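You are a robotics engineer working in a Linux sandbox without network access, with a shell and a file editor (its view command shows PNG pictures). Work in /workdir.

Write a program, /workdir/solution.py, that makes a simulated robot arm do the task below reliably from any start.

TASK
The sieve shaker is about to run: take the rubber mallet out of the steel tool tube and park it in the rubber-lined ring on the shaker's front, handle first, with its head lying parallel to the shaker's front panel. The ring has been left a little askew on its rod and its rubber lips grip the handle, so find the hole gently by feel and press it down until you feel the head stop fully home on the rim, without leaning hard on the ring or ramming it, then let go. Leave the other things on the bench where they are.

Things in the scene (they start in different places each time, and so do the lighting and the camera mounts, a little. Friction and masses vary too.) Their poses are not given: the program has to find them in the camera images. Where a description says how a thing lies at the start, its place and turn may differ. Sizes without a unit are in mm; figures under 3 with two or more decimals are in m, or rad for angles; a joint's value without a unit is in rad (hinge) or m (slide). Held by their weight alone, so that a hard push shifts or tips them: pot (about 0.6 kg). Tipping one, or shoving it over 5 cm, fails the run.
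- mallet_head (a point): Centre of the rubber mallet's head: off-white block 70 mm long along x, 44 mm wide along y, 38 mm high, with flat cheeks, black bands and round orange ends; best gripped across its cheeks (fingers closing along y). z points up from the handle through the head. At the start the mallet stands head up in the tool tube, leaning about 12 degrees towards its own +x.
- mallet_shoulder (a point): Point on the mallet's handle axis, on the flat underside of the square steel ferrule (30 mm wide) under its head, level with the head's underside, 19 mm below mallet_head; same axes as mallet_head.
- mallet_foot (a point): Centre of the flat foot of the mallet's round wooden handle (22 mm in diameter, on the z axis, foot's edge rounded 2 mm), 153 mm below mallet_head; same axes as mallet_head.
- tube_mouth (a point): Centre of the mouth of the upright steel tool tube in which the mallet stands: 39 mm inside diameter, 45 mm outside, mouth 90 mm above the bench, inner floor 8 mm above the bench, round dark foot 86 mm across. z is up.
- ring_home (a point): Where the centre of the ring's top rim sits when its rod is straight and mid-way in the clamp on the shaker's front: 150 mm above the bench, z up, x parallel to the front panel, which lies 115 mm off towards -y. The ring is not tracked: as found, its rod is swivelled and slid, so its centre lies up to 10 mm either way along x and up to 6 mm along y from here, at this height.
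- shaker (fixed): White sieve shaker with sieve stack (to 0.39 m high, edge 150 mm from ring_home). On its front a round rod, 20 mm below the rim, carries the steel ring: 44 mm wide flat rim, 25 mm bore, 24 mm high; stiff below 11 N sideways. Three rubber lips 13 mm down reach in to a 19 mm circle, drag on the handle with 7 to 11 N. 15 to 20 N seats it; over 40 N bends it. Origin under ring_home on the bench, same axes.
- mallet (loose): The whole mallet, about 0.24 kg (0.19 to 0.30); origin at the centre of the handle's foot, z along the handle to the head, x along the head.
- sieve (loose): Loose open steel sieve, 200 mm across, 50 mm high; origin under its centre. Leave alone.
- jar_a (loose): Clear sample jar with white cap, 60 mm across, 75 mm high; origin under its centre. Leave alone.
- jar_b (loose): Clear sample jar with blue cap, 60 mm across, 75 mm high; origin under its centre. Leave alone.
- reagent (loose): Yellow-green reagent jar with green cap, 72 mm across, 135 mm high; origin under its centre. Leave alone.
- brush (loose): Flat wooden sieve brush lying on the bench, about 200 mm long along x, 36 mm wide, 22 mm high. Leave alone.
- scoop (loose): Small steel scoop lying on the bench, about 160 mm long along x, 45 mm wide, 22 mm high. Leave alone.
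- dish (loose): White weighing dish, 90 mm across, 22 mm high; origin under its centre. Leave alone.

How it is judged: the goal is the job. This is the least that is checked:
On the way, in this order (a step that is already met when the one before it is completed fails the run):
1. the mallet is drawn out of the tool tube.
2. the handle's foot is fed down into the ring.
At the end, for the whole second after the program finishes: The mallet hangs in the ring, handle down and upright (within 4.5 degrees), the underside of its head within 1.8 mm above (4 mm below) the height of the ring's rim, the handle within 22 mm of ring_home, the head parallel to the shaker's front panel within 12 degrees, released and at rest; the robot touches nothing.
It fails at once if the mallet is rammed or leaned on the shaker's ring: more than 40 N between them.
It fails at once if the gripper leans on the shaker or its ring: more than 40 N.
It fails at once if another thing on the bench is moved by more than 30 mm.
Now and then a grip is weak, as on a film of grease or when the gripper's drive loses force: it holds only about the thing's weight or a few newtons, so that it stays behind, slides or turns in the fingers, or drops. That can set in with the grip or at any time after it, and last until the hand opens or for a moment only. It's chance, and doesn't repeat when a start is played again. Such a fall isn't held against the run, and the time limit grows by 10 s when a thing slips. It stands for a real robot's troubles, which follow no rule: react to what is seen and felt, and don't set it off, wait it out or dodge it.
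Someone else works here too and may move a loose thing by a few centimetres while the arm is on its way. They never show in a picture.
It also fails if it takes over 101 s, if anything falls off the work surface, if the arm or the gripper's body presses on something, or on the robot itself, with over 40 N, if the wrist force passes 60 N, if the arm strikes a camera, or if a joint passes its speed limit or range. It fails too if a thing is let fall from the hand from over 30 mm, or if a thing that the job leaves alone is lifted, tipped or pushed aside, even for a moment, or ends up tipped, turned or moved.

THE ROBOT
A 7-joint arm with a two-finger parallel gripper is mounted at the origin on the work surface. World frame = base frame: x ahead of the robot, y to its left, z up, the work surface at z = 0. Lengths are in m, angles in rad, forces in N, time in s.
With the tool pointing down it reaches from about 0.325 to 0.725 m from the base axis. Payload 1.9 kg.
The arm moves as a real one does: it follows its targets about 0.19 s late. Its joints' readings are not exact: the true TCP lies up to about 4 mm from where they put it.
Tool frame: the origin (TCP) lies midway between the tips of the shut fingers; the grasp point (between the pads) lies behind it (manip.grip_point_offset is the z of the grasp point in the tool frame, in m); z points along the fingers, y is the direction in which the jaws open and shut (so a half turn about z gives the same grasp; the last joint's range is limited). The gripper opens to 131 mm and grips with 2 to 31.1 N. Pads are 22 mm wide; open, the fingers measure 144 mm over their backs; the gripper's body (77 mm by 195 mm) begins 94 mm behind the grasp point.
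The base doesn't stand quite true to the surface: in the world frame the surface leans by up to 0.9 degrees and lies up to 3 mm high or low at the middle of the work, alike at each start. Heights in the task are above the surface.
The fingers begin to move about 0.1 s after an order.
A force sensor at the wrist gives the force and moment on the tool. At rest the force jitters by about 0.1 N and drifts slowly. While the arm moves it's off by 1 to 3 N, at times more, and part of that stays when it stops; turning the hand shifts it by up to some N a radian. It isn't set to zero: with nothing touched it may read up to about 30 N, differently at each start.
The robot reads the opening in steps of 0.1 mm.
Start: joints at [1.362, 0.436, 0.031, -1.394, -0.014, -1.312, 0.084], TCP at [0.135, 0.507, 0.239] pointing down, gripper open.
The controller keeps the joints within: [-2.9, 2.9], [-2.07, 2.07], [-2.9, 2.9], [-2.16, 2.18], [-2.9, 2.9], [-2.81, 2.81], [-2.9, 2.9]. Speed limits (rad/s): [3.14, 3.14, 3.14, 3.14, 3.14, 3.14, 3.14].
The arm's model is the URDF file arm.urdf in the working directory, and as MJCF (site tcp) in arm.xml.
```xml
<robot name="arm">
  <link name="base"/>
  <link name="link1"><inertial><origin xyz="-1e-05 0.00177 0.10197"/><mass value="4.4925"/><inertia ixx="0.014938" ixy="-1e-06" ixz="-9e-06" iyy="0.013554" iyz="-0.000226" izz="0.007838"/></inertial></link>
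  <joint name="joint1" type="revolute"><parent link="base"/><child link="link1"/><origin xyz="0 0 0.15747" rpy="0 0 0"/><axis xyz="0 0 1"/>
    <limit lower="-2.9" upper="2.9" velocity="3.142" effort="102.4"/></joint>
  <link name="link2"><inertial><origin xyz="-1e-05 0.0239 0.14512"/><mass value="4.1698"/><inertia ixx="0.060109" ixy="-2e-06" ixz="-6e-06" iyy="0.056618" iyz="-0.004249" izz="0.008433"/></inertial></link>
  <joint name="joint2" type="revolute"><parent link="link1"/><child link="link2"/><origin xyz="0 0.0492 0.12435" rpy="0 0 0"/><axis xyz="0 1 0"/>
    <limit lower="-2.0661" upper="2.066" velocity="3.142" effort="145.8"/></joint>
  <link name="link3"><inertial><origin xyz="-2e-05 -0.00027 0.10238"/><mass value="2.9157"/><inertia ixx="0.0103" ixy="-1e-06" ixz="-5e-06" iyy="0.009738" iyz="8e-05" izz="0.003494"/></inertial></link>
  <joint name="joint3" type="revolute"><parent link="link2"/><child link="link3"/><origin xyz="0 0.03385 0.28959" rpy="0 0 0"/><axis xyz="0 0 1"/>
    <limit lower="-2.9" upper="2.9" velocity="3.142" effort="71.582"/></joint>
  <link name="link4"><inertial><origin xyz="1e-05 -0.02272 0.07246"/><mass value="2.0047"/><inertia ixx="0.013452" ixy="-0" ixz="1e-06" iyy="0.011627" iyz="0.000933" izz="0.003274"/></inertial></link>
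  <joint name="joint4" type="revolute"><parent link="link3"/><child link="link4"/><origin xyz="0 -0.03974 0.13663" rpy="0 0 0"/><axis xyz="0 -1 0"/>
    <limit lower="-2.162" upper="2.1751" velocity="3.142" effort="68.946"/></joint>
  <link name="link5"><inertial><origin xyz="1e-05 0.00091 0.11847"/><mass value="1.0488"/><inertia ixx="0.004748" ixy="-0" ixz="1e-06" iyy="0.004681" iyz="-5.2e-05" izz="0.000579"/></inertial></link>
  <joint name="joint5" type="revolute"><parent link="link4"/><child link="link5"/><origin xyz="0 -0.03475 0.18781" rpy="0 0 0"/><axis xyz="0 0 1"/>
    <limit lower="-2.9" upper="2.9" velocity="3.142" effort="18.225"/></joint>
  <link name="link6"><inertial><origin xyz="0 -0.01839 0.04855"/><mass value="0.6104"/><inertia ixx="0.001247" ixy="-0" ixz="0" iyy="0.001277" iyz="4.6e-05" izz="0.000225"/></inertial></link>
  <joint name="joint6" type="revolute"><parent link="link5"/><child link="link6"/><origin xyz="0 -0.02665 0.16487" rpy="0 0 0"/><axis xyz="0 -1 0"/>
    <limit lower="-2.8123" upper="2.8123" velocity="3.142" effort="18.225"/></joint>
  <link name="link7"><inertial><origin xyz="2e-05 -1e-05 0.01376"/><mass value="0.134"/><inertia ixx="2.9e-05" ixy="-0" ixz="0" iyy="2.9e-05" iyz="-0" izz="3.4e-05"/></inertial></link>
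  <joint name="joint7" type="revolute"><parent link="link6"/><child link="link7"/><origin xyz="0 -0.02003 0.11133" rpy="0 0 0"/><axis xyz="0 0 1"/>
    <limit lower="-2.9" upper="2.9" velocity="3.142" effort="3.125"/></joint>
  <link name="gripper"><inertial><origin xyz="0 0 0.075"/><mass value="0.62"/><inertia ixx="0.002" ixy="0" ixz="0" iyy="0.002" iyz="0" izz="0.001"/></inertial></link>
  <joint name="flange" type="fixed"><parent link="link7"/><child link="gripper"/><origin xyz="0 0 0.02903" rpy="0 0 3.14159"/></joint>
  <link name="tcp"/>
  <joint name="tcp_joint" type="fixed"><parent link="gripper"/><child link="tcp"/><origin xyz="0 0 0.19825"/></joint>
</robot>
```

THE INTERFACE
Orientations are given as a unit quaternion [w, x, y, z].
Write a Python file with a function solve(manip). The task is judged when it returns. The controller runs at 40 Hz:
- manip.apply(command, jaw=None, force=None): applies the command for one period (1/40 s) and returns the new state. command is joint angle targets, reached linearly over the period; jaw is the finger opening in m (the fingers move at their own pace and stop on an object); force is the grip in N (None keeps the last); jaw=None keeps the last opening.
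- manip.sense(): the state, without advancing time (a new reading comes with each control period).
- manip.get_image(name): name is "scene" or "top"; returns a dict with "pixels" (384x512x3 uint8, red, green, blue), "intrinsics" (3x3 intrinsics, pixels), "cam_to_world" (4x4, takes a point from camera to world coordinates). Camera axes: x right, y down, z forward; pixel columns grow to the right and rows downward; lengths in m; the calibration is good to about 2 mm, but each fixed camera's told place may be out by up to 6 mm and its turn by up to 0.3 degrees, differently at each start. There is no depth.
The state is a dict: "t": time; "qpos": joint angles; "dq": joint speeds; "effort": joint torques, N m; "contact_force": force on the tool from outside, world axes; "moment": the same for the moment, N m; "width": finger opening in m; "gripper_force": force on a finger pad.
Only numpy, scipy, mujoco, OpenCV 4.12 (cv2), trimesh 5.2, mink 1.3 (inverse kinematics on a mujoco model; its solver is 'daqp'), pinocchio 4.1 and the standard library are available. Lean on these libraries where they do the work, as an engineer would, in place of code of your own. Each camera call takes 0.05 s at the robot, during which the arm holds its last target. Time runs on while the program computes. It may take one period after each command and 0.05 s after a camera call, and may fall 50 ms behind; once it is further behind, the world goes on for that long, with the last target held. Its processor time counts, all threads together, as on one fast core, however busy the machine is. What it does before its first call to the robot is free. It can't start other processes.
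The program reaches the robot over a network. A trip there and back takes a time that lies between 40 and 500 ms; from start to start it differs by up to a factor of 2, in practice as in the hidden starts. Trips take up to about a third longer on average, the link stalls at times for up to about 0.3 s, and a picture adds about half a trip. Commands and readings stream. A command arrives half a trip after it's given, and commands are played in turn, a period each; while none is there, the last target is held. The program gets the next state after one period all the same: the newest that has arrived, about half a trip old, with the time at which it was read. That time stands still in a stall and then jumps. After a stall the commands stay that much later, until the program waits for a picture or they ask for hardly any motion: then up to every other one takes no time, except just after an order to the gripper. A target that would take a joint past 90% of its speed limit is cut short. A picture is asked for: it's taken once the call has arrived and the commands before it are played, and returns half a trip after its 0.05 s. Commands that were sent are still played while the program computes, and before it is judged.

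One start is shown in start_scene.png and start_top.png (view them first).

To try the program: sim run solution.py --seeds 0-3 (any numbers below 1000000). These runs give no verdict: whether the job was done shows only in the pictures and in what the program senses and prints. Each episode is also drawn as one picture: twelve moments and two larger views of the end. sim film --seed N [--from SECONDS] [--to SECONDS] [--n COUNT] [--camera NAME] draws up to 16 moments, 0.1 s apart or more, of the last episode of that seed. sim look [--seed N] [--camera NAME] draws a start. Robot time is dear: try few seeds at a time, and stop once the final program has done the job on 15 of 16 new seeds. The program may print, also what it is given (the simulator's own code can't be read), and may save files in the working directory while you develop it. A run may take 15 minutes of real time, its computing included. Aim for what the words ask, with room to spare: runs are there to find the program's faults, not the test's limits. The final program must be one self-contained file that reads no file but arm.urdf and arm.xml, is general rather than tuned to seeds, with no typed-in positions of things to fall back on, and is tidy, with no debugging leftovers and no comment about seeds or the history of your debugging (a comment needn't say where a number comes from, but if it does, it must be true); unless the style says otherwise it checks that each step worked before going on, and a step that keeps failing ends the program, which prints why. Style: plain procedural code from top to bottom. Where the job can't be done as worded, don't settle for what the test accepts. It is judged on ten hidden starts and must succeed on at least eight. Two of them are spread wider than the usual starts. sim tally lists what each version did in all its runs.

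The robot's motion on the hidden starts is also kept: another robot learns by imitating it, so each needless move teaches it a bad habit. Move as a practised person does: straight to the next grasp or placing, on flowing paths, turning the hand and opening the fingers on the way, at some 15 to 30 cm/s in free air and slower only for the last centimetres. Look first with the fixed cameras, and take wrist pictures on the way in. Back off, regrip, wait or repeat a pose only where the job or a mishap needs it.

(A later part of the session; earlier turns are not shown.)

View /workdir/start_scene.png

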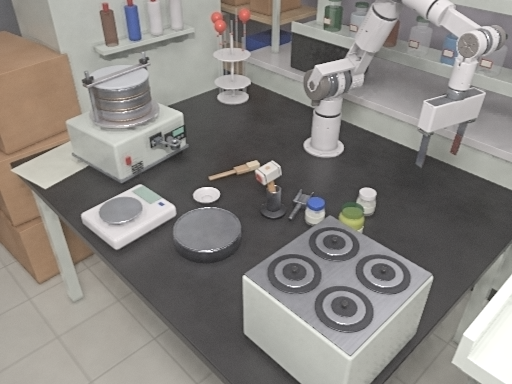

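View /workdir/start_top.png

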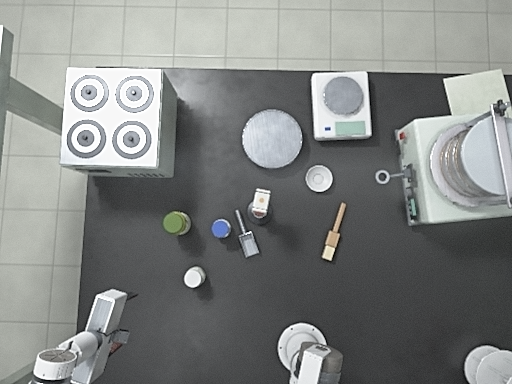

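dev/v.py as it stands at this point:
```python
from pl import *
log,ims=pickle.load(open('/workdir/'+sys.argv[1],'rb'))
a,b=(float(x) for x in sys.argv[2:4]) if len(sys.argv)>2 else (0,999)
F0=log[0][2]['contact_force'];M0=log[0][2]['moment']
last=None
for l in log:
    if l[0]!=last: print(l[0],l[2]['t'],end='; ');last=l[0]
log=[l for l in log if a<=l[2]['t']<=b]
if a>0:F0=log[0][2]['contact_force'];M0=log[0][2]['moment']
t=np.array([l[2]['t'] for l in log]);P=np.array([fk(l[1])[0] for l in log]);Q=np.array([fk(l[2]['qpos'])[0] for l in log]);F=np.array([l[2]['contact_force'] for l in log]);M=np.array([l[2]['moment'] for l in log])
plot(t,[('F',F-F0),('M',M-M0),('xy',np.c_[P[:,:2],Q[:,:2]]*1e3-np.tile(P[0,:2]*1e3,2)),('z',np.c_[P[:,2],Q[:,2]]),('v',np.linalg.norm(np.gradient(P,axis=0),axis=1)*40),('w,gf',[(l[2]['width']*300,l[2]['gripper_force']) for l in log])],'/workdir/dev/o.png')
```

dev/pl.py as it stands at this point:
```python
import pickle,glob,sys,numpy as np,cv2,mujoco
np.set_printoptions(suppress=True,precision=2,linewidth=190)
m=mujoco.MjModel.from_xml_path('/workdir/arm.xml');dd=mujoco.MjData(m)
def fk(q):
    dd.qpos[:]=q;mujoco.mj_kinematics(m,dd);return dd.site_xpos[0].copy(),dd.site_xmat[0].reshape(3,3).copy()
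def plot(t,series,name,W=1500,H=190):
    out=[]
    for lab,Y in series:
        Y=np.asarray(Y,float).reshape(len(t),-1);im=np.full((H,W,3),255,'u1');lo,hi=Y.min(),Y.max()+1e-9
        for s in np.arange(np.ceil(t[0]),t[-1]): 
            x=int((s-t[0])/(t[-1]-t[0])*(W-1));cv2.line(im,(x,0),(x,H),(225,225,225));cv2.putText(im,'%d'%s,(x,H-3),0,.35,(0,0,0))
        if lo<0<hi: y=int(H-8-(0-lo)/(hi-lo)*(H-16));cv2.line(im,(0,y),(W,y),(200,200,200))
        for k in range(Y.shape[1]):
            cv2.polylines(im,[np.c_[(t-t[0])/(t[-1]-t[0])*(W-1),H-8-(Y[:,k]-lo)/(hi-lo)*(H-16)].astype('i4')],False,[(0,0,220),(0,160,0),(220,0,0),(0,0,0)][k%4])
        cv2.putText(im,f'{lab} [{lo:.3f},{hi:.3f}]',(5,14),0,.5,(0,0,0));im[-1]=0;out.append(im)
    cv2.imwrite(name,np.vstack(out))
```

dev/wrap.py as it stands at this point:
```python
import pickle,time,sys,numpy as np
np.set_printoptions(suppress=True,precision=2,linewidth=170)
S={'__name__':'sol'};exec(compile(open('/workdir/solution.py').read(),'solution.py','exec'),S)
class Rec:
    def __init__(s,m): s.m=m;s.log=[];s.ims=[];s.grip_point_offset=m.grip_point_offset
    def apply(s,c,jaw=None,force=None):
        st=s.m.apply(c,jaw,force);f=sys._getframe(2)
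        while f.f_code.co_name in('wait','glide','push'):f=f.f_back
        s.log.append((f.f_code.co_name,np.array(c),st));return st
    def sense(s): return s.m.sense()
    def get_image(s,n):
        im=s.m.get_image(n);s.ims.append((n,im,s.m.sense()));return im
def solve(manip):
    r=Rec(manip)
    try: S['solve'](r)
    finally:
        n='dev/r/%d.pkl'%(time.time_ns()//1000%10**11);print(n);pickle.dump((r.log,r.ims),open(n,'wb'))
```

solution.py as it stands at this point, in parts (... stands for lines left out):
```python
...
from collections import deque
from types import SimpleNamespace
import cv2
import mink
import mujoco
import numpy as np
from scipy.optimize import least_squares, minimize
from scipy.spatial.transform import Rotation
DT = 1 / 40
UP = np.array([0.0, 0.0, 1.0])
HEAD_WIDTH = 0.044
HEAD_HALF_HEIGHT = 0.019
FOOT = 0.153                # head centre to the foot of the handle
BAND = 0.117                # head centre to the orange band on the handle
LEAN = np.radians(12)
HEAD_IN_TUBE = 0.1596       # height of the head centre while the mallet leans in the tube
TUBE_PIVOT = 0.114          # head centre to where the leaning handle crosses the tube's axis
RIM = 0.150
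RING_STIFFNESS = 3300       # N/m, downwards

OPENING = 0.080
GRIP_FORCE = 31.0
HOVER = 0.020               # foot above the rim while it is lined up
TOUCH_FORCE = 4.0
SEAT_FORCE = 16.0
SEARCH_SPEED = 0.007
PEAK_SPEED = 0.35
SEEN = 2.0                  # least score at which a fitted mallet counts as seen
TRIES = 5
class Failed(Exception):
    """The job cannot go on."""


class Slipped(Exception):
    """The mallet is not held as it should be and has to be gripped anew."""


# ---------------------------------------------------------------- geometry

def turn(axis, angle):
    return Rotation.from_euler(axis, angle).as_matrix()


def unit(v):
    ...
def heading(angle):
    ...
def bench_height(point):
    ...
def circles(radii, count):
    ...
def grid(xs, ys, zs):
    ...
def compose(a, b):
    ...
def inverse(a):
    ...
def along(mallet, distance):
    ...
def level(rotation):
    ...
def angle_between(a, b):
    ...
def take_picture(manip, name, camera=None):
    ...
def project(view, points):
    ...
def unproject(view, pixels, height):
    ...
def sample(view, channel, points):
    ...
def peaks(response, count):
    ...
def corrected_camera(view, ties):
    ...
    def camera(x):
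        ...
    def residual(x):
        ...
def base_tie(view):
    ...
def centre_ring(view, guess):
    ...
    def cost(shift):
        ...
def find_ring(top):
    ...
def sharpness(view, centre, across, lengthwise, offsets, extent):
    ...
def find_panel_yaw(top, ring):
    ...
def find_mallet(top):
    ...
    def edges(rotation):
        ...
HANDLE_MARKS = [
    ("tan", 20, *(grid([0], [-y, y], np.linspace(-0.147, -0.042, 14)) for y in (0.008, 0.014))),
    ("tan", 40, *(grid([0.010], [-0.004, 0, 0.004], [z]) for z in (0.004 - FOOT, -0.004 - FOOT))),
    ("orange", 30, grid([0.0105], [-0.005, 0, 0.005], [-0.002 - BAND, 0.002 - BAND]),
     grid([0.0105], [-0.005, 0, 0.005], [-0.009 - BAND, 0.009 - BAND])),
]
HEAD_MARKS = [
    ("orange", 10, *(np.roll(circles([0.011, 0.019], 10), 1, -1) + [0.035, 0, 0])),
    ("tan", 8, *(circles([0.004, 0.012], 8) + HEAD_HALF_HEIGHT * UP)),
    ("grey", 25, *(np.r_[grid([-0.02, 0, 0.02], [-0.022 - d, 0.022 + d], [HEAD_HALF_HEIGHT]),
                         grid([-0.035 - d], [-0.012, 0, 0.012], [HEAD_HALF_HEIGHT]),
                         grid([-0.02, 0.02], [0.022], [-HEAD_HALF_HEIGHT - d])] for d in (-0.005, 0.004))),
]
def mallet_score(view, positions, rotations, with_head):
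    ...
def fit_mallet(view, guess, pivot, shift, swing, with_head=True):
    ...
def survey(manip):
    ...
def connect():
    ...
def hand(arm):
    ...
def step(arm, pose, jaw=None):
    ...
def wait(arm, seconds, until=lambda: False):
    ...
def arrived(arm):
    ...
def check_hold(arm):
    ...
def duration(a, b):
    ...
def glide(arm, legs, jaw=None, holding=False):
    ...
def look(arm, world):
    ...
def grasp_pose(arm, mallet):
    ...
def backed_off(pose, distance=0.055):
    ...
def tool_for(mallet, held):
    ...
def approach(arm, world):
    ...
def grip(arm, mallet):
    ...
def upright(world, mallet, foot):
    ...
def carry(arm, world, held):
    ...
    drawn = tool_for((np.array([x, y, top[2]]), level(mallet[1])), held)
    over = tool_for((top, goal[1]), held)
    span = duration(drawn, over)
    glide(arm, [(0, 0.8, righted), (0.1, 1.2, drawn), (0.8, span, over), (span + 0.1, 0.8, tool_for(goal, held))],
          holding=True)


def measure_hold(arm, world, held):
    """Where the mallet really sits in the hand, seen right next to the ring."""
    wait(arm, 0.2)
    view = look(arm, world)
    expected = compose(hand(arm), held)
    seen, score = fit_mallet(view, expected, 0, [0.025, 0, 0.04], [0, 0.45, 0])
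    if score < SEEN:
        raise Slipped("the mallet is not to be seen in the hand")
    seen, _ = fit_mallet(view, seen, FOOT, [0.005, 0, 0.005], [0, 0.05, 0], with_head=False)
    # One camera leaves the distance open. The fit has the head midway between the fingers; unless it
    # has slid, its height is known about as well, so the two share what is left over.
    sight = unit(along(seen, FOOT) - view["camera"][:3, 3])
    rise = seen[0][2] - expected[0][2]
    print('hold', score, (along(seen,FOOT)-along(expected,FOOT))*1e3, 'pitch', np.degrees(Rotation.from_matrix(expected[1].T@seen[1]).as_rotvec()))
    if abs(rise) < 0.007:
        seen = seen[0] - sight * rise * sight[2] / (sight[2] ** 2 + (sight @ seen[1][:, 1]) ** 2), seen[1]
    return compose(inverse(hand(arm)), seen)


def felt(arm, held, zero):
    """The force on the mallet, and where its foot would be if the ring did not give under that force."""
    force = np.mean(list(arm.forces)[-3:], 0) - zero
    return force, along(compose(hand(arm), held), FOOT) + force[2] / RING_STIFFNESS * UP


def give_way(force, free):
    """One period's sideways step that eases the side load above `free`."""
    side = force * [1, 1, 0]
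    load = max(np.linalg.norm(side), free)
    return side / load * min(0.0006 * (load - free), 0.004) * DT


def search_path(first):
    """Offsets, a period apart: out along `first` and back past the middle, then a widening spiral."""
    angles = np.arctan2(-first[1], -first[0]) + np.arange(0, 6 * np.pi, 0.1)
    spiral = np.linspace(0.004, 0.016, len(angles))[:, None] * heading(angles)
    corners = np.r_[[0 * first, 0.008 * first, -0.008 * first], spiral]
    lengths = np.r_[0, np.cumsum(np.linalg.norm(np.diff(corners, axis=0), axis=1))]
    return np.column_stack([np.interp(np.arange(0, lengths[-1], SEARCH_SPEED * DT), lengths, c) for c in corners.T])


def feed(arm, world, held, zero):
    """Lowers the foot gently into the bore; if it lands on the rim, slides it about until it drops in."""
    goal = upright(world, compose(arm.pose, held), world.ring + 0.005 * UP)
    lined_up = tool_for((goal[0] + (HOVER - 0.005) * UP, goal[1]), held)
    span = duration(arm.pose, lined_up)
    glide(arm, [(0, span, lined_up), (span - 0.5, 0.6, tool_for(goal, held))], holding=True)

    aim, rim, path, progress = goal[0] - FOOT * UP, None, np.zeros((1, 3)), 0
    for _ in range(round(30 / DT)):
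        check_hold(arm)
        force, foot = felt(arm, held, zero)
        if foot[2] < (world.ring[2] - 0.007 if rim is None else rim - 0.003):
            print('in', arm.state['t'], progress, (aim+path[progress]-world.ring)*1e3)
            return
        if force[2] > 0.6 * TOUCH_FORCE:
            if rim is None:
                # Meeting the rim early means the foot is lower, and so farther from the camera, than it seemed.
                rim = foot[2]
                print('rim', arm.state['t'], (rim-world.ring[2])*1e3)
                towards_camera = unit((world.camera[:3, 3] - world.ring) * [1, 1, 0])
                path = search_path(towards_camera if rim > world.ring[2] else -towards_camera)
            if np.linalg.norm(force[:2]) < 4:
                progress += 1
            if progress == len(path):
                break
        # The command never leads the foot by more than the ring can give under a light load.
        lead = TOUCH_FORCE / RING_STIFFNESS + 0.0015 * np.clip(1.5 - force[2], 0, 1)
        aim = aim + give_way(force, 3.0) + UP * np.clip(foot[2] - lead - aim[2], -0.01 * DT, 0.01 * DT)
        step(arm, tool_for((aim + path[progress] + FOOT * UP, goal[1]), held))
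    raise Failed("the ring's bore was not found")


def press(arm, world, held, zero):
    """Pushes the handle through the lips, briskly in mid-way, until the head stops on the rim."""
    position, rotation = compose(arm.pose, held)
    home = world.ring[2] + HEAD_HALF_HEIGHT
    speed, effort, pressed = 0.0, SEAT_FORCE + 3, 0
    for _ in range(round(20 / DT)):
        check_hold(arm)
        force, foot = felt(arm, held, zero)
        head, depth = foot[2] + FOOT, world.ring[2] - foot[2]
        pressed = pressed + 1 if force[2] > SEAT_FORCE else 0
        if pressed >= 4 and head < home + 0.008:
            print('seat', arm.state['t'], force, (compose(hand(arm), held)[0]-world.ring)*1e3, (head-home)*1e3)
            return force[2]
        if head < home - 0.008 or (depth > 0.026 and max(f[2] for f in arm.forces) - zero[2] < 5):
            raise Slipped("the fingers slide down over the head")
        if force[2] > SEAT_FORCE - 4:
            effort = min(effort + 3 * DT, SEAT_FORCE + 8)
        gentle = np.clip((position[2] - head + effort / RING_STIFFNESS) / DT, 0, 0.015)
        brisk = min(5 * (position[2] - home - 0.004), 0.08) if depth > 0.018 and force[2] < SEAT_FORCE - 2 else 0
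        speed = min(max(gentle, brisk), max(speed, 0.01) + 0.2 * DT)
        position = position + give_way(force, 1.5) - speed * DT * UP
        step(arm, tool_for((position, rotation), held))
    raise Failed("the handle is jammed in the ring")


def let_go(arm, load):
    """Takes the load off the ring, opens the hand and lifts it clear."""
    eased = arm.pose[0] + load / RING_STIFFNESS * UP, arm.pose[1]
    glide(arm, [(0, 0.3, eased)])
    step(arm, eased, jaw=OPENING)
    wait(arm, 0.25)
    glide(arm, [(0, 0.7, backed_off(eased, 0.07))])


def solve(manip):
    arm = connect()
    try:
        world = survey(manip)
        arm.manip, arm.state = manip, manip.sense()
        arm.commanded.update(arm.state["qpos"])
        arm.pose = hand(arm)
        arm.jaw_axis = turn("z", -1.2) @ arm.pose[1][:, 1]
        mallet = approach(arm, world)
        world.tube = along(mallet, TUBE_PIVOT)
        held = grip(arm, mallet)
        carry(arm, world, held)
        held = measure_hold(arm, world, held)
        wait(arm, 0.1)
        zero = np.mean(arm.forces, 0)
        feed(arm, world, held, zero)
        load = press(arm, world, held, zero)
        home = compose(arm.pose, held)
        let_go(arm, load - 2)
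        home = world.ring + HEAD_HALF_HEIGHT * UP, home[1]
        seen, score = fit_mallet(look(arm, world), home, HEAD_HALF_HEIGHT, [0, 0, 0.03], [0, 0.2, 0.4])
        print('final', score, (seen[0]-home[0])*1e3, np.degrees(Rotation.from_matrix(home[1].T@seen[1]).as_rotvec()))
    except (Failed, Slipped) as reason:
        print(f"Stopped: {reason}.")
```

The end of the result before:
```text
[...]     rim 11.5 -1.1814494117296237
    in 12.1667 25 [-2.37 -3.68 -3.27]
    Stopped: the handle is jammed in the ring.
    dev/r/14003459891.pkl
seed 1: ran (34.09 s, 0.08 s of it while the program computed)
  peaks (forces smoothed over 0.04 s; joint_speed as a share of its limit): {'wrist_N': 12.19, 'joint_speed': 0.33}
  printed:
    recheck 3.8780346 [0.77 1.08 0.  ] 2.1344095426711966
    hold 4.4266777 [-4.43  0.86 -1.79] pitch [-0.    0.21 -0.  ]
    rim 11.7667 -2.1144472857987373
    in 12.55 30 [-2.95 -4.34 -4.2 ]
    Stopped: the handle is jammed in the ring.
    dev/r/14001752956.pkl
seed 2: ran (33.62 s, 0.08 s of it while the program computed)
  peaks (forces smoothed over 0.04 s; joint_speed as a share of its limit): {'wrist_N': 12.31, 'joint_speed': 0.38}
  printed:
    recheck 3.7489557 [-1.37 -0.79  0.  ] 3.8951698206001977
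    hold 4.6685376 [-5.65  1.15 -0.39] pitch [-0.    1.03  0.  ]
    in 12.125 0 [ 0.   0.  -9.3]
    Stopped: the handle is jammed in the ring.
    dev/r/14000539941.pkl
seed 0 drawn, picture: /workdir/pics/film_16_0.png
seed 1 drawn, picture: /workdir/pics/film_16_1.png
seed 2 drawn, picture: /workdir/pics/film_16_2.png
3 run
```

```bash
cd /workdir/dev; python v.py dev/r/14003459891.pkl 9.5 20
```

View /workdir/dev/o.png

```text
approach 0.6917; grip 3.4; carry 4.65; measure_hold 8.225; solve 8.7417; feed 8.8417; press 12.2;
```

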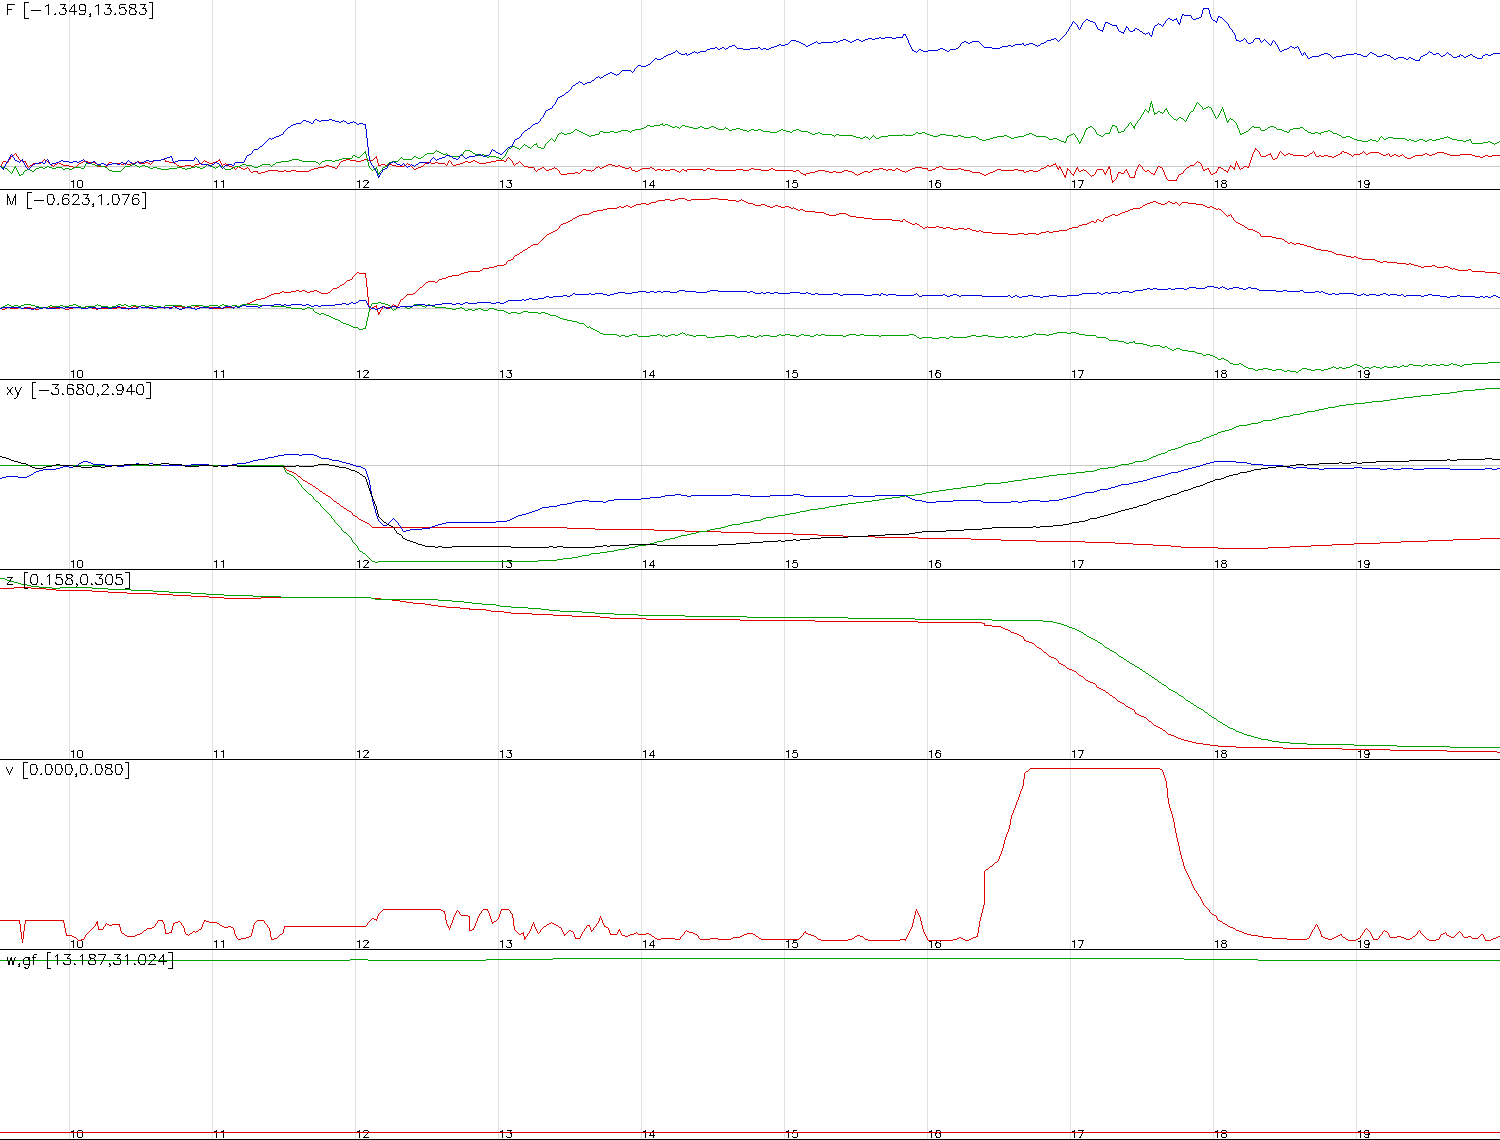

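```bash
cd /workdir/dev; cat > v2.py <<'E'
from pl import *
log,ims=pickle.load(open('/workdir/'+sys.argv[1],'rb'));a,b,k=map(float,sys.argv[2:5])
i=[l[0] for l in log].index('feed');F0=np.mean([l[2]['contact_force'] for l in log[i-5:i+3]],0)
for l in log[::int(k)]:
    s=l[2]
    if a<s['t']<b: P=fk(l[1])[0];Q=fk(s['qpos'])[0];print(l[0],'%.2f'%s['t'],Q*1e3,(Q-P)*1e3,s['contact_force']-F0,(s['qpos']-l[1])*1e3)
E
python v2.py dev/r/14003459891.pkl 10.5 33 16; echo;  python v2.py dev/r/14000539941.pkl 10.5 33 24
```

```text
feed 10.55 [ 556.11 -214.52  294.4 ] [0.04 0.01 2.45] [ 0.07 -0.04  0.42] [ 0.06 -1.57 -0.03  4.46  0.   -4.97  0.06]
feed 10.95 [ 556.09 -214.55  291.66] [ 0.02 -0.02  2.36] [ 0.23 -0.13  0.1 ] [-0.02 -0.92 -0.02  5.35  0.   -6.09  0.09]
feed 11.32 [ 556.27 -214.57  289.67] [ 0.2  -0.04  1.57] [-0.81 -0.05  1.43] [ 0.09 -0.87 -0.11  2.98  0.1  -2.79  0.09]
feed 11.75 [ 556.38 -214.51  288.64] [1.25 1.49 0.07] [-0.33  0.13  3.81] [ 3.54  0.39 -0.22  0.35 -0.59  1.5   3.48]
feed 12.15 [ 554.21 -216.13  286.82] [ 0.5   2.08 -1.02] [ 0.64 -0.11 -0.54] [ 4.41  2.67 -0.37  1.72 -0.92 -2.92  4.36]
press 12.55 [ 553.73 -217.63  286.71] [0.03 0.58 4.74] [0.04 1.01 0.71] [  0.62  -1.27   0.03  12.09   0.51 -14.74   0.82]
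press 12.94 [ 553.89 -217.61  282.49] [0.18 0.6  5.25] [0.06 0.79 0.98] [  0.31  -3.18   0.22  10.28   0.97 -12.36   0.39]
press 13.34 [ 554.47 -217.66  278.27] [0.77 0.49 4.34] [-0.58  1.92  4.75] [ 0.38 -2.63  0.36  8.18  0.89 -8.26  0.36]
press 13.74 [ 554.67 -217.59  274.83] [1.03 0.25 3.33] [-0.23  2.88  7.74] [-0.17 -1.63  0.63  6.79  1.   -5.67  0.02]
press 14.15 [ 554.88 -217.57  273.21] [ 1.28 -0.16  3.01] [-0.57  3.66  9.21] [-0.84 -1.67  0.68  5.51  1.23 -2.99 -0.58]
press 14.54 [ 554.91 -217.56  272.34] [ 1.38 -0.64  2.74] [-0.56  3.13 10.  ] [-1.68 -1.52  0.75  4.82  1.32 -1.38 -0.67]
press 14.94 [ 554.91 -217.42  271.76] [ 1.44 -0.94  2.73] [-0.57  2.86 10.24] [-1.77 -1.36  0.74  4.87  0.69 -0.98 -0.67]
press 15.35 [ 554.89 -217.27  271.23] [ 1.5  -1.18  2.59] [-0.67  2.55 10.68] [-1.81 -1.12  0.69  4.71  0.15 -0.39 -0.71]
press 15.73 [ 554.91 -217.17  270.91] [ 1.58 -1.39  2.48] [-0.53  2.59 11.02] [-1.81 -0.95  0.65  4.55 -0.33  0.23 -0.7 ]
press 16.15 [ 554.68 -217.01  270.21] [ 1.4  -1.56  2.83] [-0.49  2.62  9.79] [-1.97 -0.91  0.62  5.7  -0.68 -1.51 -0.94]
press 16.55 [ 554.65 -216.9   269.37] [ 1.43 -1.73  7.5 ] [-0.6   2.6  10.25] [ -2.04  -3.48   0.69  15.28  -1.23 -13.28  -0.7 ]
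press 16.93 [ 554.75 -216.81  266.45] [ 1.58 -1.93 33.96] [-0.25  2.14 10.75] [ -1.74 -21.16   0.02  65.72  -1.46 -79.41   0.12]
press 17.34 [ 555.29 -216.3   239.5 ] [ 2.18 -1.75 39.  ] [-0.73  2.82 11.57] [ -1.03 -30.09  -0.44  68.35  -0.99 -90.04   0.77]
press 17.74 [ 555.81 -215.62  207.71] [ 2.82 -1.74 37.69] [-1.46  3.86 12.65] [ -0.96 -34.42  -0.45  59.47  -0.43 -84.94  -0.22]
press 18.15 [ 556.22 -214.88  176.38] [ 3.31 -1.77 14.44] [-0.52  3.82 11.33] [ -1.56 -13.14   0.57  22.09  -0.45 -26.04  -2.26]
press 18.54 [ 556.   -214.54  165.17] [ 3.03 -1.91  4.18] [ 0.76  3.09 10.2 ] [-1.76 -2.72  0.74  6.69 -1.04 -0.58 -2.9 ]
press 18.95 [ 555.95 -214.44  163.61] [ 2.89 -2.22  3.51] [0.88 2.5  9.49] [-1.79 -2.18  0.6   5.29 -1.95  1.54 -2.69]
press 19.34 [ 555.93 -214.37  162.67] [ 2.77 -2.4   3.55] [0.64 2.3  9.22] [-1.8  -2.28  0.49  5.19 -2.52  1.49 -2.51]
press 19.73 [ 555.91 -214.3   161.6 ] [ 2.66 -2.59  3.52] [0.77 2.13 9.51] [-1.99 -2.24  0.46  5.14 -2.86  1.41 -2.57]
press 20.14 [ 555.94 -214.26  160.69] [ 2.63 -2.75  3.46] [0.59 1.86 9.59] [-2.01 -2.17  0.37  5.   -3.25  1.69 -2.49]
press 20.55 [ 555.97 -214.23  159.8 ] [ 2.61 -2.85  3.46] [0.7  1.46 9.38] [-1.99 -2.15  0.3   4.97 -3.57  1.78 -2.3 ]
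press 20.95 [ 556.   -214.2   158.95] [ 2.6  -2.93  3.42] [0.36 1.6  9.47] [-2.   -2.14  0.24  4.84 -3.71  2.   -2.29]
press 21.35 [ 556.05 -214.19  158.29] [ 2.63 -2.99  3.27] [0.24 1.49 9.89] [-1.99 -1.95  0.2   4.59 -3.85  2.59 -2.19]
press 21.74 [ 556.07 -214.16  157.57] [ 2.62 -3.08  3.36] [0.36 1.78 9.95] [-2.12 -2.01  0.21  4.79 -3.91  2.31 -2.3 ]
press 22.15 [ 556.   -214.13  156.63] [ 2.53 -3.15  3.24] [0.42 1.46 8.94] [-2.15 -1.9   0.15  4.59 -4.09  2.42 -2.34]
press 22.55 [ 556.06 -214.09  155.67] [ 2.56 -3.17  3.45] [0.4  1.41 9.47] [-2.11 -2.09  0.15  4.95 -4.23  1.88 -2.34]
press 22.93 [ 556.18 -214.08  155.41] [ 2.67 -3.23  3.26] [-0.02  1.94 10.93] [-2.07 -1.91  0.1   4.47 -4.34  3.06 -2.19]
press 23.34 [ 556.18 -214.09  155.38] [ 2.67 -3.37  3.23] [ 0.04  1.68 11.06] [-2.15 -1.84 -0.03  4.45 -4.34  3.28 -2.29]
press 23.75 [ 556.19 -214.07  155.38] [ 2.67 -3.43  3.22] [-0.21  1.64 11.09] [-2.12 -1.79 -0.09  4.46 -4.52  3.36 -2.27]
press 24.06 [ 556.18 -214.07  155.35] [ 2.66 -3.5   3.2 ] [-0.04  1.49 11.05] [-2.16 -1.73 -0.14  4.47 -4.6   3.41 -2.3 ]
press 24.54 [ 556.18 -214.07  155.35] [ 2.66 -3.55  3.2 ] [ 0.04  1.47 11.09] [-2.15 -1.71 -0.19  4.47 -4.69  3.47 -2.29]
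press 24.94 [ 556.17 -214.06  155.34] [ 2.65 -3.57  3.18] [ 0.03  1.45 11.04] [-2.13 -1.68 -0.24  4.47 -4.73  3.5  -2.27]
press 25.35 [ 556.18 -214.06  155.34] [ 2.65 -3.6   3.18] [-0.16  1.36 11.12] [-2.12 -1.67 -0.26  4.46 -4.8   3.54 -2.25]
press 25.74 [ 556.17 -214.06  155.33] [ 2.64 -3.62  3.17] [ 0.09  1.45 11.21] [-2.13 -1.65 -0.26  4.46 -4.83  3.53 -2.26]
press 26.14 [ 556.17 -214.06  155.34] [ 2.65 -3.64  3.18] [-0.03  1.34 11.15] [-2.14 -1.65 -0.29  4.49 -4.85  3.55 -2.28]
press 26.55 [ 556.17 -214.06  155.34] [ 2.65 -3.66  3.18] [-0.05  1.18 11.07] [-2.13 -1.65 -0.31  4.48 -4.89  3.58 -2.26]
press 26.92 [ 556.17 -214.05  155.33] [ 2.65 -3.66  3.18] [-0.07  1.26 11.17] [-2.11 -1.64 -0.32  4.47 -4.9   3.59 -2.25]
press 27.34 [ 556.18 -214.06  155.35] [ 2.66 -3.66  3.19] [-0.01  1.28 11.28] [-2.11 -1.65 -0.33  4.48 -4.89  3.6  -2.25]
press 27.73 [ 556.17 -214.06  155.33] [ 2.65 -3.67  3.18] [-0.07  1.34 11.18] [-2.13 -1.64 -0.32  4.47 -4.88  3.6  -2.26]
press 28.15 [ 556.17 -214.06  155.34] [ 2.65 -3.67  3.18] [ 0.01  1.22 11.03] [-2.13 -1.64 -0.32  4.49 -4.89  3.59 -2.26]
press 28.42 [ 556.17 -214.05  155.32] [ 2.65 -3.67  3.17] [-0.2   1.39 11.32] [-2.15 -1.61 -0.31  4.48 -4.88  3.59 -2.28]
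press 28.93 [ 556.18 -214.06  155.33] [ 2.66 -3.69  3.17] [-0.07  1.32 11.13] [-2.17 -1.6  -0.31  4.52 -4.88  3.59 -2.3 ]
press 29.35 [ 556.18 -214.06  155.34] [ 2.65 -3.69  3.18] [-0.    1.35 11.36] [-2.18 -1.62 -0.31  4.53 -4.88  3.56 -2.27]
press 29.75 [ 556.17 -214.06  155.33] [ 2.65 -3.7   3.17] [ 0.04  1.38 11.14] [-2.2  -1.6  -0.32  4.53 -4.87  3.57 -2.28]
press 30.15 [ 556.18 -214.05  155.33] [ 2.65 -3.71  3.18] [-0.13  1.2  11.22] [-2.22 -1.6  -0.3   4.54 -4.87  3.56 -2.31]
press 30.54 [ 556.17 -214.06  155.33] [ 2.65 -3.72  3.18] [ 0.02  1.29 11.2 ] [-2.22 -1.6  -0.32  4.54 -4.87  3.56 -2.3 ]
press 30.94 [ 556.17 -214.04  155.33] [ 2.65 -3.71  3.18] [-0.16  1.11 11.26] [-2.18 -1.59 -0.32  4.54 -4.92  3.55 -2.29]
press 31.34 [ 556.17 -214.05  155.33] [ 2.65 -3.71  3.18] [-0.11  1.22 11.29] [-2.15 -1.59 -0.34  4.55 -4.97  3.55 -2.25]
press 31.75 [ 556.17 -214.05  155.33] [ 2.65 -3.72  3.18] [-0.09  1.34 11.19] [-2.16 -1.59 -0.33  4.54 -4.99  3.56 -2.24]
press 32.15 [ 556.18 -214.04  155.32] [ 2.65 -3.71  3.17] [ 0.08  1.21 11.34] [-2.15 -1.57 -0.33  4.55 -4.97  3.56 -2.25]

feed 10.93 [ 507.3  -206.24  290.63] [0.   0.   2.36] [ 0.01 -0.28  0.34] [ 0.06 -1.1  -0.08  5.32 -0.02 -6.39  0.2 ]
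feed 11.53 [ 507.18 -206.32  286.74] [-0.12 -0.08  2.46] [-0.45 -0.17  0.2 ] [-0.01 -1.2  -0.14  5.5  -0.2  -6.94  0.16]
feed 12.12 [ 507.24 -206.28  283.05] [-0.06 -0.04  2.15] [-0.28 -0.12  0.16] [ 0.03 -1.07 -0.09  4.77 -0.15 -6.    0.16]
press 12.73 [ 507.67 -206.4   278.48] [ 0.37 -0.15  4.53] [-0.66  0.08  3.75] [ 0.18 -2.83 -0.25  8.87 -0.08 -9.84  0.52]
press 13.32 [ 507.98 -206.64  273.8 ] [ 0.7  -0.41  3.09] [-1.59  0.66  8.68] [ 0.08 -2.08 -0.22  5.44 -0.34 -4.44  0.33]
press 13.93 [ 507.25 -206.61  269.53] [ 0.02 -0.39 16.69] [-0.75  0.1   5.42] [  0.13 -10.5   -0.61  34.34  -0.97 -44.39   1.04]
press 14.53 [ 508.   -206.93  237.37] [ 0.88 -0.72 32.54] [-3.11 -0.1   9.08] [  1.53 -28.05  -2.4   57.82  -1.24 -82.28   3.37]
press 15.12 [ 508.14 -206.69  189.5 ] [ 1.44 -0.56 24.89] [-2.63  0.87 11.36] [  1.84 -26.69  -2.46  38.51  -0.26 -61.47   2.77]
press 15.72 [ 508.07 -206.41  163.54] [ 1.7  -0.41  3.15] [-1.67  0.35  9.8 ] [ 0.41 -2.59 -0.2   5.37  0.17 -3.94  1.1 ]
press 16.32 [ 508.02 -206.36  161.2 ] [ 1.83 -0.43  2.69] [-1.47  0.58 10.1 ] [ 0.37 -2.17 -0.09  4.38  0.17 -1.95  1.02]
press 16.79 [ 508.01 -206.34  160.05] [ 1.89 -0.43  2.9 ] [-1.72  0.12  9.67] [ 0.44 -2.46 -0.11  4.55  0.12 -2.15  1.09]
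press 17.52 [ 507.99 -206.3   158.27] [ 1.99 -0.43  2.75] [-1.74  0.51  9.57] [ 0.41 -2.28 -0.02  4.29  0.15 -1.47  0.98]
press 18.13 [ 507.99 -206.28  156.63] [ 2.07 -0.43  2.74] [-1.57  0.54  9.84] [ 0.43 -2.25 -0.    4.29  0.18 -1.25  1.01]
press 18.73 [ 507.99 -206.25  155.19] [ 2.12 -0.42  2.72] [-1.33  0.63  9.92] [ 0.41 -2.24  0.05  4.24  0.22 -1.07  0.99]
press 19.33 [ 508.12 -206.24  154.54] [ 2.43 -0.52  2.41] [-2.19  1.37 11.9 ] [ 0.39 -1.61  0.07  4.01  0.25  0.5   1.13]
press 19.93 [ 508.1  -206.21  154.43] [ 2.74 -0.73  2.3 ] [-2.07  1.35 12.36] [ 0.17 -0.96  0.14  4.56  0.24  0.99  0.79]
press 20.53 [ 508.08 -206.17  154.26] [ 3.02 -0.92  2.62] [-1.98  1.46 13.01] [-0.05 -1.02  0.21  5.43  0.19  0.58  0.53]
press 21.12 [ 508.08 -206.14  154.1 ] [ 3.33 -1.13  2.92] [-2.1   1.56 14.01] [-0.26 -1.19  0.25  5.95  0.18  0.79  0.25]
press 21.73 [ 508.07 -206.11  154.  ] [ 3.63 -1.38  3.01] [-1.86  1.7  14.56] [-0.57 -1.16  0.32  6.05  0.22  1.75 -0.03]
press 22.33 [ 508.01 -206.11  154.04] [ 3.76 -1.56  3.05] [-1.42  1.22 14.31] [-0.77 -1.25  0.34  5.83  0.14  2.62 -0.23]
press 22.93 [ 507.97 -206.11  154.07] [ 3.81 -1.62  3.1 ] [-1.36  0.9  14.03] [-0.76 -1.37  0.3   5.7   0.02  2.98 -0.27]
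press 23.53 [ 507.96 -206.09  154.07] [ 3.84 -1.63  3.11] [-1.23  0.77 14.17] [-0.75 -1.4   0.3   5.62 -0.    3.19 -0.32]
press 24.13 [ 507.94 -206.09  154.08] [ 3.85 -1.65  3.11] [-1.35  0.79 14.25] [-0.76 -1.41  0.28  5.6  -0.02  3.28 -0.34]
press 24.73 [ 507.94 -206.09  154.08] [ 3.86 -1.65  3.11] [-1.29  0.64 14.11] [-0.75 -1.43  0.28  5.56 -0.03  3.35 -0.36]
press 25.33 [ 507.94 -206.1   154.08] [ 3.85 -1.66  3.11] [-1.15  0.62 14.32] [-0.77 -1.43  0.28  5.56 -0.03  3.35 -0.36]
press 25.93 [ 507.95 -206.09  154.08] [ 3.87 -1.66  3.11] [-1.17  0.69 14.31] [-0.77 -1.43  0.29  5.57 -0.03  3.36 -0.37]
press 26.51 [ 507.94 -206.1   154.08] [ 3.86 -1.67  3.11] [-1.26  0.73 14.16] [-0.77 -1.42  0.29  5.58 -0.05  3.35 -0.37]
press 27.12 [ 507.94 -206.09  154.09] [ 3.87 -1.66  3.12] [-1.32  0.57 14.12] [-0.76 -1.43  0.29  5.58 -0.03  3.35 -0.36]
press 27.72 [ 507.94 -206.1   154.08] [ 3.86 -1.67  3.12] [-1.3   0.61 14.29] [-0.77 -1.42  0.28  5.58 -0.03  3.34 -0.36]
press 28.33 [ 507.94 -206.1   154.09] [ 3.86 -1.67  3.12] [-1.41  0.6  14.22] [-0.77 -1.43  0.28  5.58 -0.03  3.33 -0.36]
press 28.93 [ 507.94 -206.09  154.08] [ 3.86 -1.66  3.11] [-1.25  0.56 14.14] [-0.76 -1.43  0.28  5.57 -0.03  3.36 -0.37]
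press 29.53 [ 507.95 -206.09  154.08] [ 3.87 -1.66  3.11] [-1.27  0.52 14.19] [-0.75 -1.41  0.29  5.59 -0.03  3.35 -0.36]
press 30.13 [ 507.95 -206.09  154.08] [ 3.87 -1.66  3.12] [-1.2   0.46 14.24] [-0.76 -1.42  0.3   5.58 -0.02  3.37 -0.36]
press 30.63 [ 507.95 -206.1   154.09] [ 3.87 -1.66  3.12] [-1.49  0.56 14.2 ] [-0.78 -1.42  0.3   5.59 -0.03  3.35 -0.36]
press 31.33 [ 507.94 -206.1   154.09] [ 3.87 -1.67  3.12] [-1.17  0.46 14.15] [-0.77 -1.41  0.28  5.62 -0.02  3.33 -0.37]
press 31.93 [ 507.95 -206.1   154.08] [ 3.88 -1.67  3.11] [-1.2   0.68 14.29] [-0.78 -1.39  0.29  5.63 -0.03  3.34 -0.37]
```

```bash
cd /workdir; python - <<'E'
s=open('solution.py').read()
s=s[:s.index('def measure_hold(')]
s=s.replace('RING_STIFFNESS = 3300       # N/m, downwards','RING_STIFFNESS = 5000       # N/m, downwards\nPRESS_STIFFNESS = 2500      # N/m, ring and arm together\nWEIGHT = 2.4')
s=s.replace('''# ---------------------------------------------------------------- geometry''','''class Stuck(Exception):
    """The handle does not go on into the ring as it should."""


# ---------------------------------------------------------------- geometry''')
s+='''def measure_hold(arm, world, held):
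    """Where the mallet really sits in the hand, seen right next to the ring."""
    wait(arm, 0.2)
    view = look(arm, world)
    check_hold(arm)
    expected = compose(hand(arm), held)
    seen, score = fit_mallet(view, expected, 0, [0.025, 0, 0.045], [0, 0.7, 0])
    if score < SEEN:
        raise Failed("the fingers hold something, but the mallet is not to be seen in them")
    seen, _ = fit_mallet(view, seen, FOOT, [0.005, 0, 0.005], [0, 0.05, 0], with_head=False)
    # One camera leaves the distance open. The fit has the head midway between the fingers; unless it
    # has slid, its height is known about as well, so the two share what is left over.
    sight = unit(along(seen, FOOT) - view["camera"][:3, 3])
    rise = seen[0][2] - expected[0][2]
    print('hold', score, (along(seen,FOOT)-along(expected,FOOT))*1e3, 'pitch', np.degrees(Rotation.from_matrix(expected[1].T@seen[1]).as_rotvec()))
    if abs(rise) < 0.007:
        seen = seen[0] - sight * rise * sight[2] / (sight[2] ** 2 + (sight @ seen[1][:, 1]) ** 2), seen[1]
    return compose(inverse(hand(arm)), seen)


def felt(arm, world, held):
    """The force on the mallet, and how deep its foot is below the rim, which gives under that force."""
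    check_hold(arm)
    force = np.mean(list(arm.forces)[-3:], 0) - arm.zero
    return force, world.ring[2] - force[2] / RING_STIFFNESS - along(compose(hand(arm), held), FOOT)[2]


def give_way(force, free):
    """One period's sideways step that eases the side load above `free`."""
    side = force * [1, 1, 0]
    load = max(np.linalg.norm(side), free)
    return side / load * min(0.001 * (load - free), 0.004) * DT


def search_path(first):
    """Offsets, a period apart: out along `first` and back past the middle, then a widening spiral."""
    angles = np.arctan2(-first[1], -first[0]) + np.arange(0, 6 * np.pi, 0.1)
    spiral = np.linspace(0.006, 0.018, len(angles))[:, None] * heading(angles)
    corners = np.r_[[0 * first, 0.010 * first, -0.010 * first], spiral]
    lengths = np.r_[0, np.cumsum(np.linalg.norm(np.diff(corners, axis=0), axis=1))]
    return np.column_stack([np.interp(np.arange(0, lengths[-1], SEARCH_SPEED * DT), lengths, c) for c in corners.T])


def feed(arm, world, held):
    """Lowers the foot gently into the bore; if it lands on the rim, slides it about until it drops in."""
    wait(arm, 0.1)
    arm.zero = np.mean(list(arm.forces)[-4:], 0)
    mallet = compose(arm.pose, held)
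    aim = world.ring + 0.004 * UP
    goal = upright(world, mallet, aim)
    miss = np.linalg.norm((along(mallet, FOOT) - aim)[:2])
    lined_up = tool_for((goal[0] + (HOVER - 0.004) * UP, goal[1]), held)
    span = duration(arm.pose, lined_up)
    glide(arm, [(0, span, lined_up), (0 if miss < 0.01 else span - 0.2, 0.7, tool_for(goal, held))], holding=True)

    rim, path, progress, blocked = None, np.zeros((1, 3)), 0, 0
    for _ in range(round(35 / DT)):
        force, depth = felt(arm, world, held)
        # The flat rim cannot hold the foot back sideways for long; only the bore's wall can.
        blocked = blocked + DT if np.linalg.norm(force[:2]) > 3.5 else 0
        if depth > (0.006 if rim is None else rim + 0.003) or blocked > 0.6:
            print('in', arm.state['t'], progress, blocked, (along(compose(hand(arm), held), FOOT)-world.ring)*1e3)
            return
        if rim is None and force[2] > 0.6 * TOUCH_FORCE:
            # Meeting the rim early means the foot is lower, and so farther from the camera, than it seemed.
            rim = depth
            print('rim', arm.state['t'], depth*1e3)
            towards_camera = unit((world.camera[:3, 3] - world.ring) * [1, 1, 0])
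            path = search_path(towards_camera if rim < 0 else -towards_camera)
        if 0.6 * TOUCH_FORCE < force[2] < 2 * TOUCH_FORCE and not blocked:
            progress += 1
        if progress == len(path):
            break
        speed = 0.008 if force[2] < 1.2 else 0.0005 * (TOUCH_FORCE - force[2])
        aim = aim + give_way(force, 3.0) - speed * DT * UP
        step(arm, tool_for((aim + path[progress] + FOOT * UP, goal[1]), held))
    raise Stuck("the ring's bore was not found")


def press(arm, world, held):
    """Pushes the handle through the lips, briskly in mid-way, until the head stops on the rim."""
    position, rotation = compose(arm.pose, held)
    full_depth = FOOT - HEAD_HALF_HEIGHT
    _, first_depth = felt(arm, world, held)
    speed, pressed = 0.008, 0
    for _ in range(round(15 / DT)):
        force, depth = felt(arm, world, held)
        pressed = pressed + DT if force[2] > SEAT_FORCE else 0
        if pressed > 0.1 and abs(depth - full_depth) < 0.007:
            print('seat', arm.state['t'], force, (compose(hand(arm), held)[0]-world.ring)*1e3, (depth-full_depth)*1e3)
            return
        if pressed > 1.5:
            break
        no_drag = depth > first_depth + 0.018 and np.mean(arm.forces, 0)[2] - arm.zero[2] < 4.5
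        if no_drag or depth > full_depth + 0.007:
            raise Stuck("the fingers slide down over the head")
        gentle = (0.0012 if depth < 0.018 else 0.0006) * (SEAT_FORCE + 4 - force[2])
        to_go = position[2] - world.ring[2] - HEAD_HALF_HEIGHT
        brisk = min(5 * to_go + 0.005, 0.08) if depth > 0.015 and force[2] < SEAT_FORCE else -np.inf
        speed = min(max(gentle, brisk), speed + 0.2 * DT)
        position = position + give_way(force, 1.5 + 0.15 * abs(force[2])) - speed * DT * UP
        step(arm, tool_for((position, rotation), held))
    raise Stuck("the handle stops short")


def ease_off(arm):
    """Takes the load off the ring."""
    load = max(arm.state["contact_force"][2] - arm.zero[2] - WEIGHT, 0)
    glide(arm, [(0, 0.3, (arm.pose[0] + load / PRESS_STIFFNESS * UP, arm.pose[1]))])


def insert(arm, world, held):
    """Feeds the carried mallet into the ring and presses it home; starts over if it never got into the bore."""
    for _ in range(3):
        held = measure_hold(arm, world, held)
        try:
            feed(arm, world, held)
            return press(arm, world, held)
        except Stuck as reason:
            print(f"Stuck: {reason}.")
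            ease_off(arm)
            held = measure_hold(arm, world, held)
            mallet = compose(arm.pose, held)
            if along(mallet, FOOT)[2] < world.ring[2] - 0.006:
                raise Slipped("the mallet is in the ring, but not home") from None
            foot = along(mallet, FOOT)
            glide(arm, [(0, 0.7, (arm.pose[0] + (world.ring[2] + HOVER - foot[2]) * UP, arm.pose[1]))], holding=True)
    raise Failed("the handle will not go into the ring")


def press_on(arm, world, held):
    """Rights a mallet that was gripped anew in the ring and presses it home."""
    mallet = compose(arm.pose, held)
    goal = tool_for(upright(world, mallet, np.r_[world.ring[:2], along(mallet, FOOT)[2]]), held)
    glide(arm, [(0, duration(arm.pose, goal), goal)], holding=True)
    try:
        press(arm, world, held)
    except Stuck as reason:
        ease_off(arm)
        raise Slipped(reason) from None


def let_go(arm):
    """Opens the hand and lifts it clear of the head."""
    step(arm, arm.pose, jaw=OPENING)
    wait(arm, 0.2 if arm.state["width"] > HEAD_WIDTH - 0.004 else 0.4)
    glide(arm, [(0, 0.7, (arm.pose[0] + 0.07 * UP, arm.pose[1]))])


def find_again(arm, world):
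    """Where the mallet is after it was let go: its pose, and whether that is in the ring or in the tube."""
    view = look(arm, world)
    hanging = world.ring + 0.085 * UP, turn("z", world.panel_yaw)
    in_ring = fit_mallet(view, hanging, 0.095, [0, 0, 0.075], [0.25, 0.25, 0.5])
    standing = world.tube + (TUBE_PIVOT - 0.001) * UP, level(world.mallet[1])
    in_tube = fit_mallet(view, standing, TUBE_PIVOT, [0.008, 0.008, 0], [0.25, 0.25, 0.6])
    print('again', in_ring[1], in_tube[1], (in_ring[0][0]-world.ring)*1e3, np.degrees(Rotation.from_matrix(hanging[1].T@in_ring[0][1]).as_rotvec()))
    mallet, score = max(in_ring, in_tube, key=lambda fit: fit[1])
    if score < SEEN:
        raise Failed("the mallet is neither in the ring nor in the tube")
    return mallet, in_ring[1] > in_tube[1]


def park_mallet(arm, manip):
    world = survey(manip)
    arm.manip, arm.state = manip, manip.sense()
    arm.commanded.update(arm.state["qpos"])
    arm.pose = hand(arm)
    arm.zero = arm.state["contact_force"] - WEIGHT * UP
    arm.jaw_axis = turn("z", -1.2) @ arm.pose[1][:, 1]

    mallet, in_ring = approach(arm, world), False
    world.mallet, world.tube = mallet, along(mallet, TUBE_PIVOT)
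    for _ in range(TRIES):
        seated = False
        try:
            held = grip(arm, mallet)
            if in_ring:
                press_on(arm, world, held)
            else:
                carry(arm, world, held)
                insert(arm, world, held)
            seated = True
            ease_off(arm)
        except Slipped as reason:
            print(f"Slipped: {reason}.", arm.state['t'])
        let_go(arm)
        mallet, in_ring = find_again(arm, world)
        if seated and in_ring and mallet[0][2] < world.ring[2] + HEAD_HALF_HEIGHT + 0.004:
            return
    raise Failed(f"the mallet is still not home after {TRIES} grips")


def solve(manip):
    try:
        park_mallet(connect(), manip)
        print("The mallet is parked in the ring.")
    except Failed as reason:
        print(f"Stopped: {reason}.")
'''
open('solution.py','w').write(s)
E
sim run dev/wrap.py --seeds 0-5
```

```text
seed 0: ran (19.12 s, 0.21 s of it while the program computed)
  peaks (forces smoothed over 0.04 s; joint_speed as a share of its limit): {'wrist_N': 16.95, 'joint_speed': 0.24}
  printed:
    recheck 5.0480747 [-1.88 -0.72  0.  ] 0.23659917907082287
    hold 4.4149265 [-3.84  0.95 -1.12] pitch [ 0.    0.93 -0.  ]
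    rim 10.7167 0.8267636071132567
    in 11.2583 21 0 [-0.99 -0.92 -4.92]
    seat 16.075 [-2.37  5.09 16.8 ] [ 1.67 -0.08 16.61] -0.9855666464495816
    again 4.773536 1.049916 [-0.05  1.33 18.5 ] [-2.56 -0.78 -1.98]
    The mallet is parked in the ring.
    dev/r/14186207877.pkl
seed 1: ran (20.67 s, 0.14 s of it while the program computed)
  peaks (forces smoothed over 0.04 s; joint_speed as a share of its limit): {'wrist_N': 19.04, 'joint_speed': 0.33}
  printed:
    recheck 3.8299344 [1.32 1.32 0.  ] 1.2952022819564037
    hold 4.264532 [-4.62  0.89 -1.6 ] pitch [-0.    0.25 -0.  ]
    rim 10.8 2.3148423327438996
    in 12.4167 45 0 [-2.26 -2.89 -6.02]
    seat 17.5417 [-2.15  5.34 17.3 ] [-1.73 -1.35 14.58] 0.9475654874501471
    again 5.138853 2.32892 [ 0.37  1.19 17.32] [-2.61  0.18 -4.74]
    The mallet is parked in the ring.
    dev/r/14190911628.pkl
seed 2: ran (18.42 s, 0.09 s of it while the program computed)
  peaks (forces smoothed over 0.04 s; joint_speed as a share of its limit): {'wrist_N': 18.76, 'joint_speed': 0.38}
  printed:
    recheck 3.7421045 [-1.72 -0.27  0.  ] 2.5595839096205095
    hold 4.693605 [-5.53  1.12 -0.71] pitch [-0.    0.71  0.  ]
    in 11.1 0 0 [-0.06 -0.06 -6.12]
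    seat 15.375 [-5.26  3.89 17.42] [ 1.06  0.12 15.99] -0.4760337669335868
    again 4.8947115 0.7787607 [-0.19  1.49 18.45] [-2.85 -1.   -0.96]
    The mallet is parked in the ring.
    dev/r/14185511824.pkl
seed 3: ran (19.21 s, 0.15 s of it while the program computed)
  peaks (forces smoothed over 0.04 s; joint_speed as a share of its limit): {'wrist_N': 18.38, 'joint_speed': 0.22}
  printed:
    recheck 6.1872587 [-1.14  0.39  0.  ] 0.7790048135155525
    hold 6.547839 [-0.7  -0.11 -0.44] pitch [-0.   -1.82  0.  ]
    in 11.375 0 0 [-0.08 -0.22 -6.13]
    seat 16.0417 [-5.03  1.14 16.97] [-1.27 -0.22 16.29] -0.6837602629973794
    again 6.3240447 2.0503354 [ 0.2   0.81 20.4 ] [-1.42  0.69  7.31]
    The mallet is parked in the ring.
    dev/r/14185567647.pkl
seed 4: ran (19.28 s, 0.14 s of it while the program computed)
  peaks (forces smoothed over 0.04 s; joint_speed as a share of its limit): {'wrist_N': 17.48, 'joint_speed': 0.28}
  printed:
    recheck 3.2157826 [1.22 2.19 0.  ] 1.2436964760167073
    hold 3.3227406 [-6.85  1.51 -0.93] pitch [ 0.    2.08 -0.  ]
    rim 10.9917 1.6252019045092658
    in 11.5083 20 0 [-0.82 -1.21 -6.  ]
    seat 16.2083 [-2.92  5.54 16.9 ] [ 3.05 -0.52 16.45] -0.8488864981318345
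    again 4.1822214 0.96112627 [ 0.02  1.32 18.14] [-2.61 -0.61 -3.26]
    The mallet is parked in the ring.
    dev/r/14223836002.pkl
seed 5: ran (18.14 s, 0.17 s of it while the program computed)
  peaks (forces smoothed over 0.04 s; joint_speed as a share of its limit): {'wrist_N': 17.64, 'joint_speed': 0.23}
  printed:
    recheck 4.43691 [0.18 1.86 0.  ] 3.2574521234613916
    hold 4.4455066 [-3.87  1.    0.26] pitch [ 0.    1.44 -0.  ]
    in 11.2417 0 0 [-0.21 -0.51 -6.08]
    seat 15.075 [-4.43  3.08 16.99] [ 3.13  1.16 17.04] -1.4454957642164867
    again 4.476078 2.5923145 [-0.12  0.98 18.67] [-1.83 -0.76 -1.89]
    The mallet is parked in the ring.
    dev/r/14220870388.pkl
seed 0 drawn, picture: /workdir/pics/film_22_0.png
seed 1 drawn, picture: /workdir/pics/film_22_1.png
seed 2 drawn, picture: /workdir/pics/film_22_2.png
seed 3 drawn, picture: /workdir/pics/film_22_3.png
seed 4 drawn, picture: /workdir/pics/film_22_4.png
seed 5 drawn, picture: /workdir/pics/film_22_5.png
6 run
```

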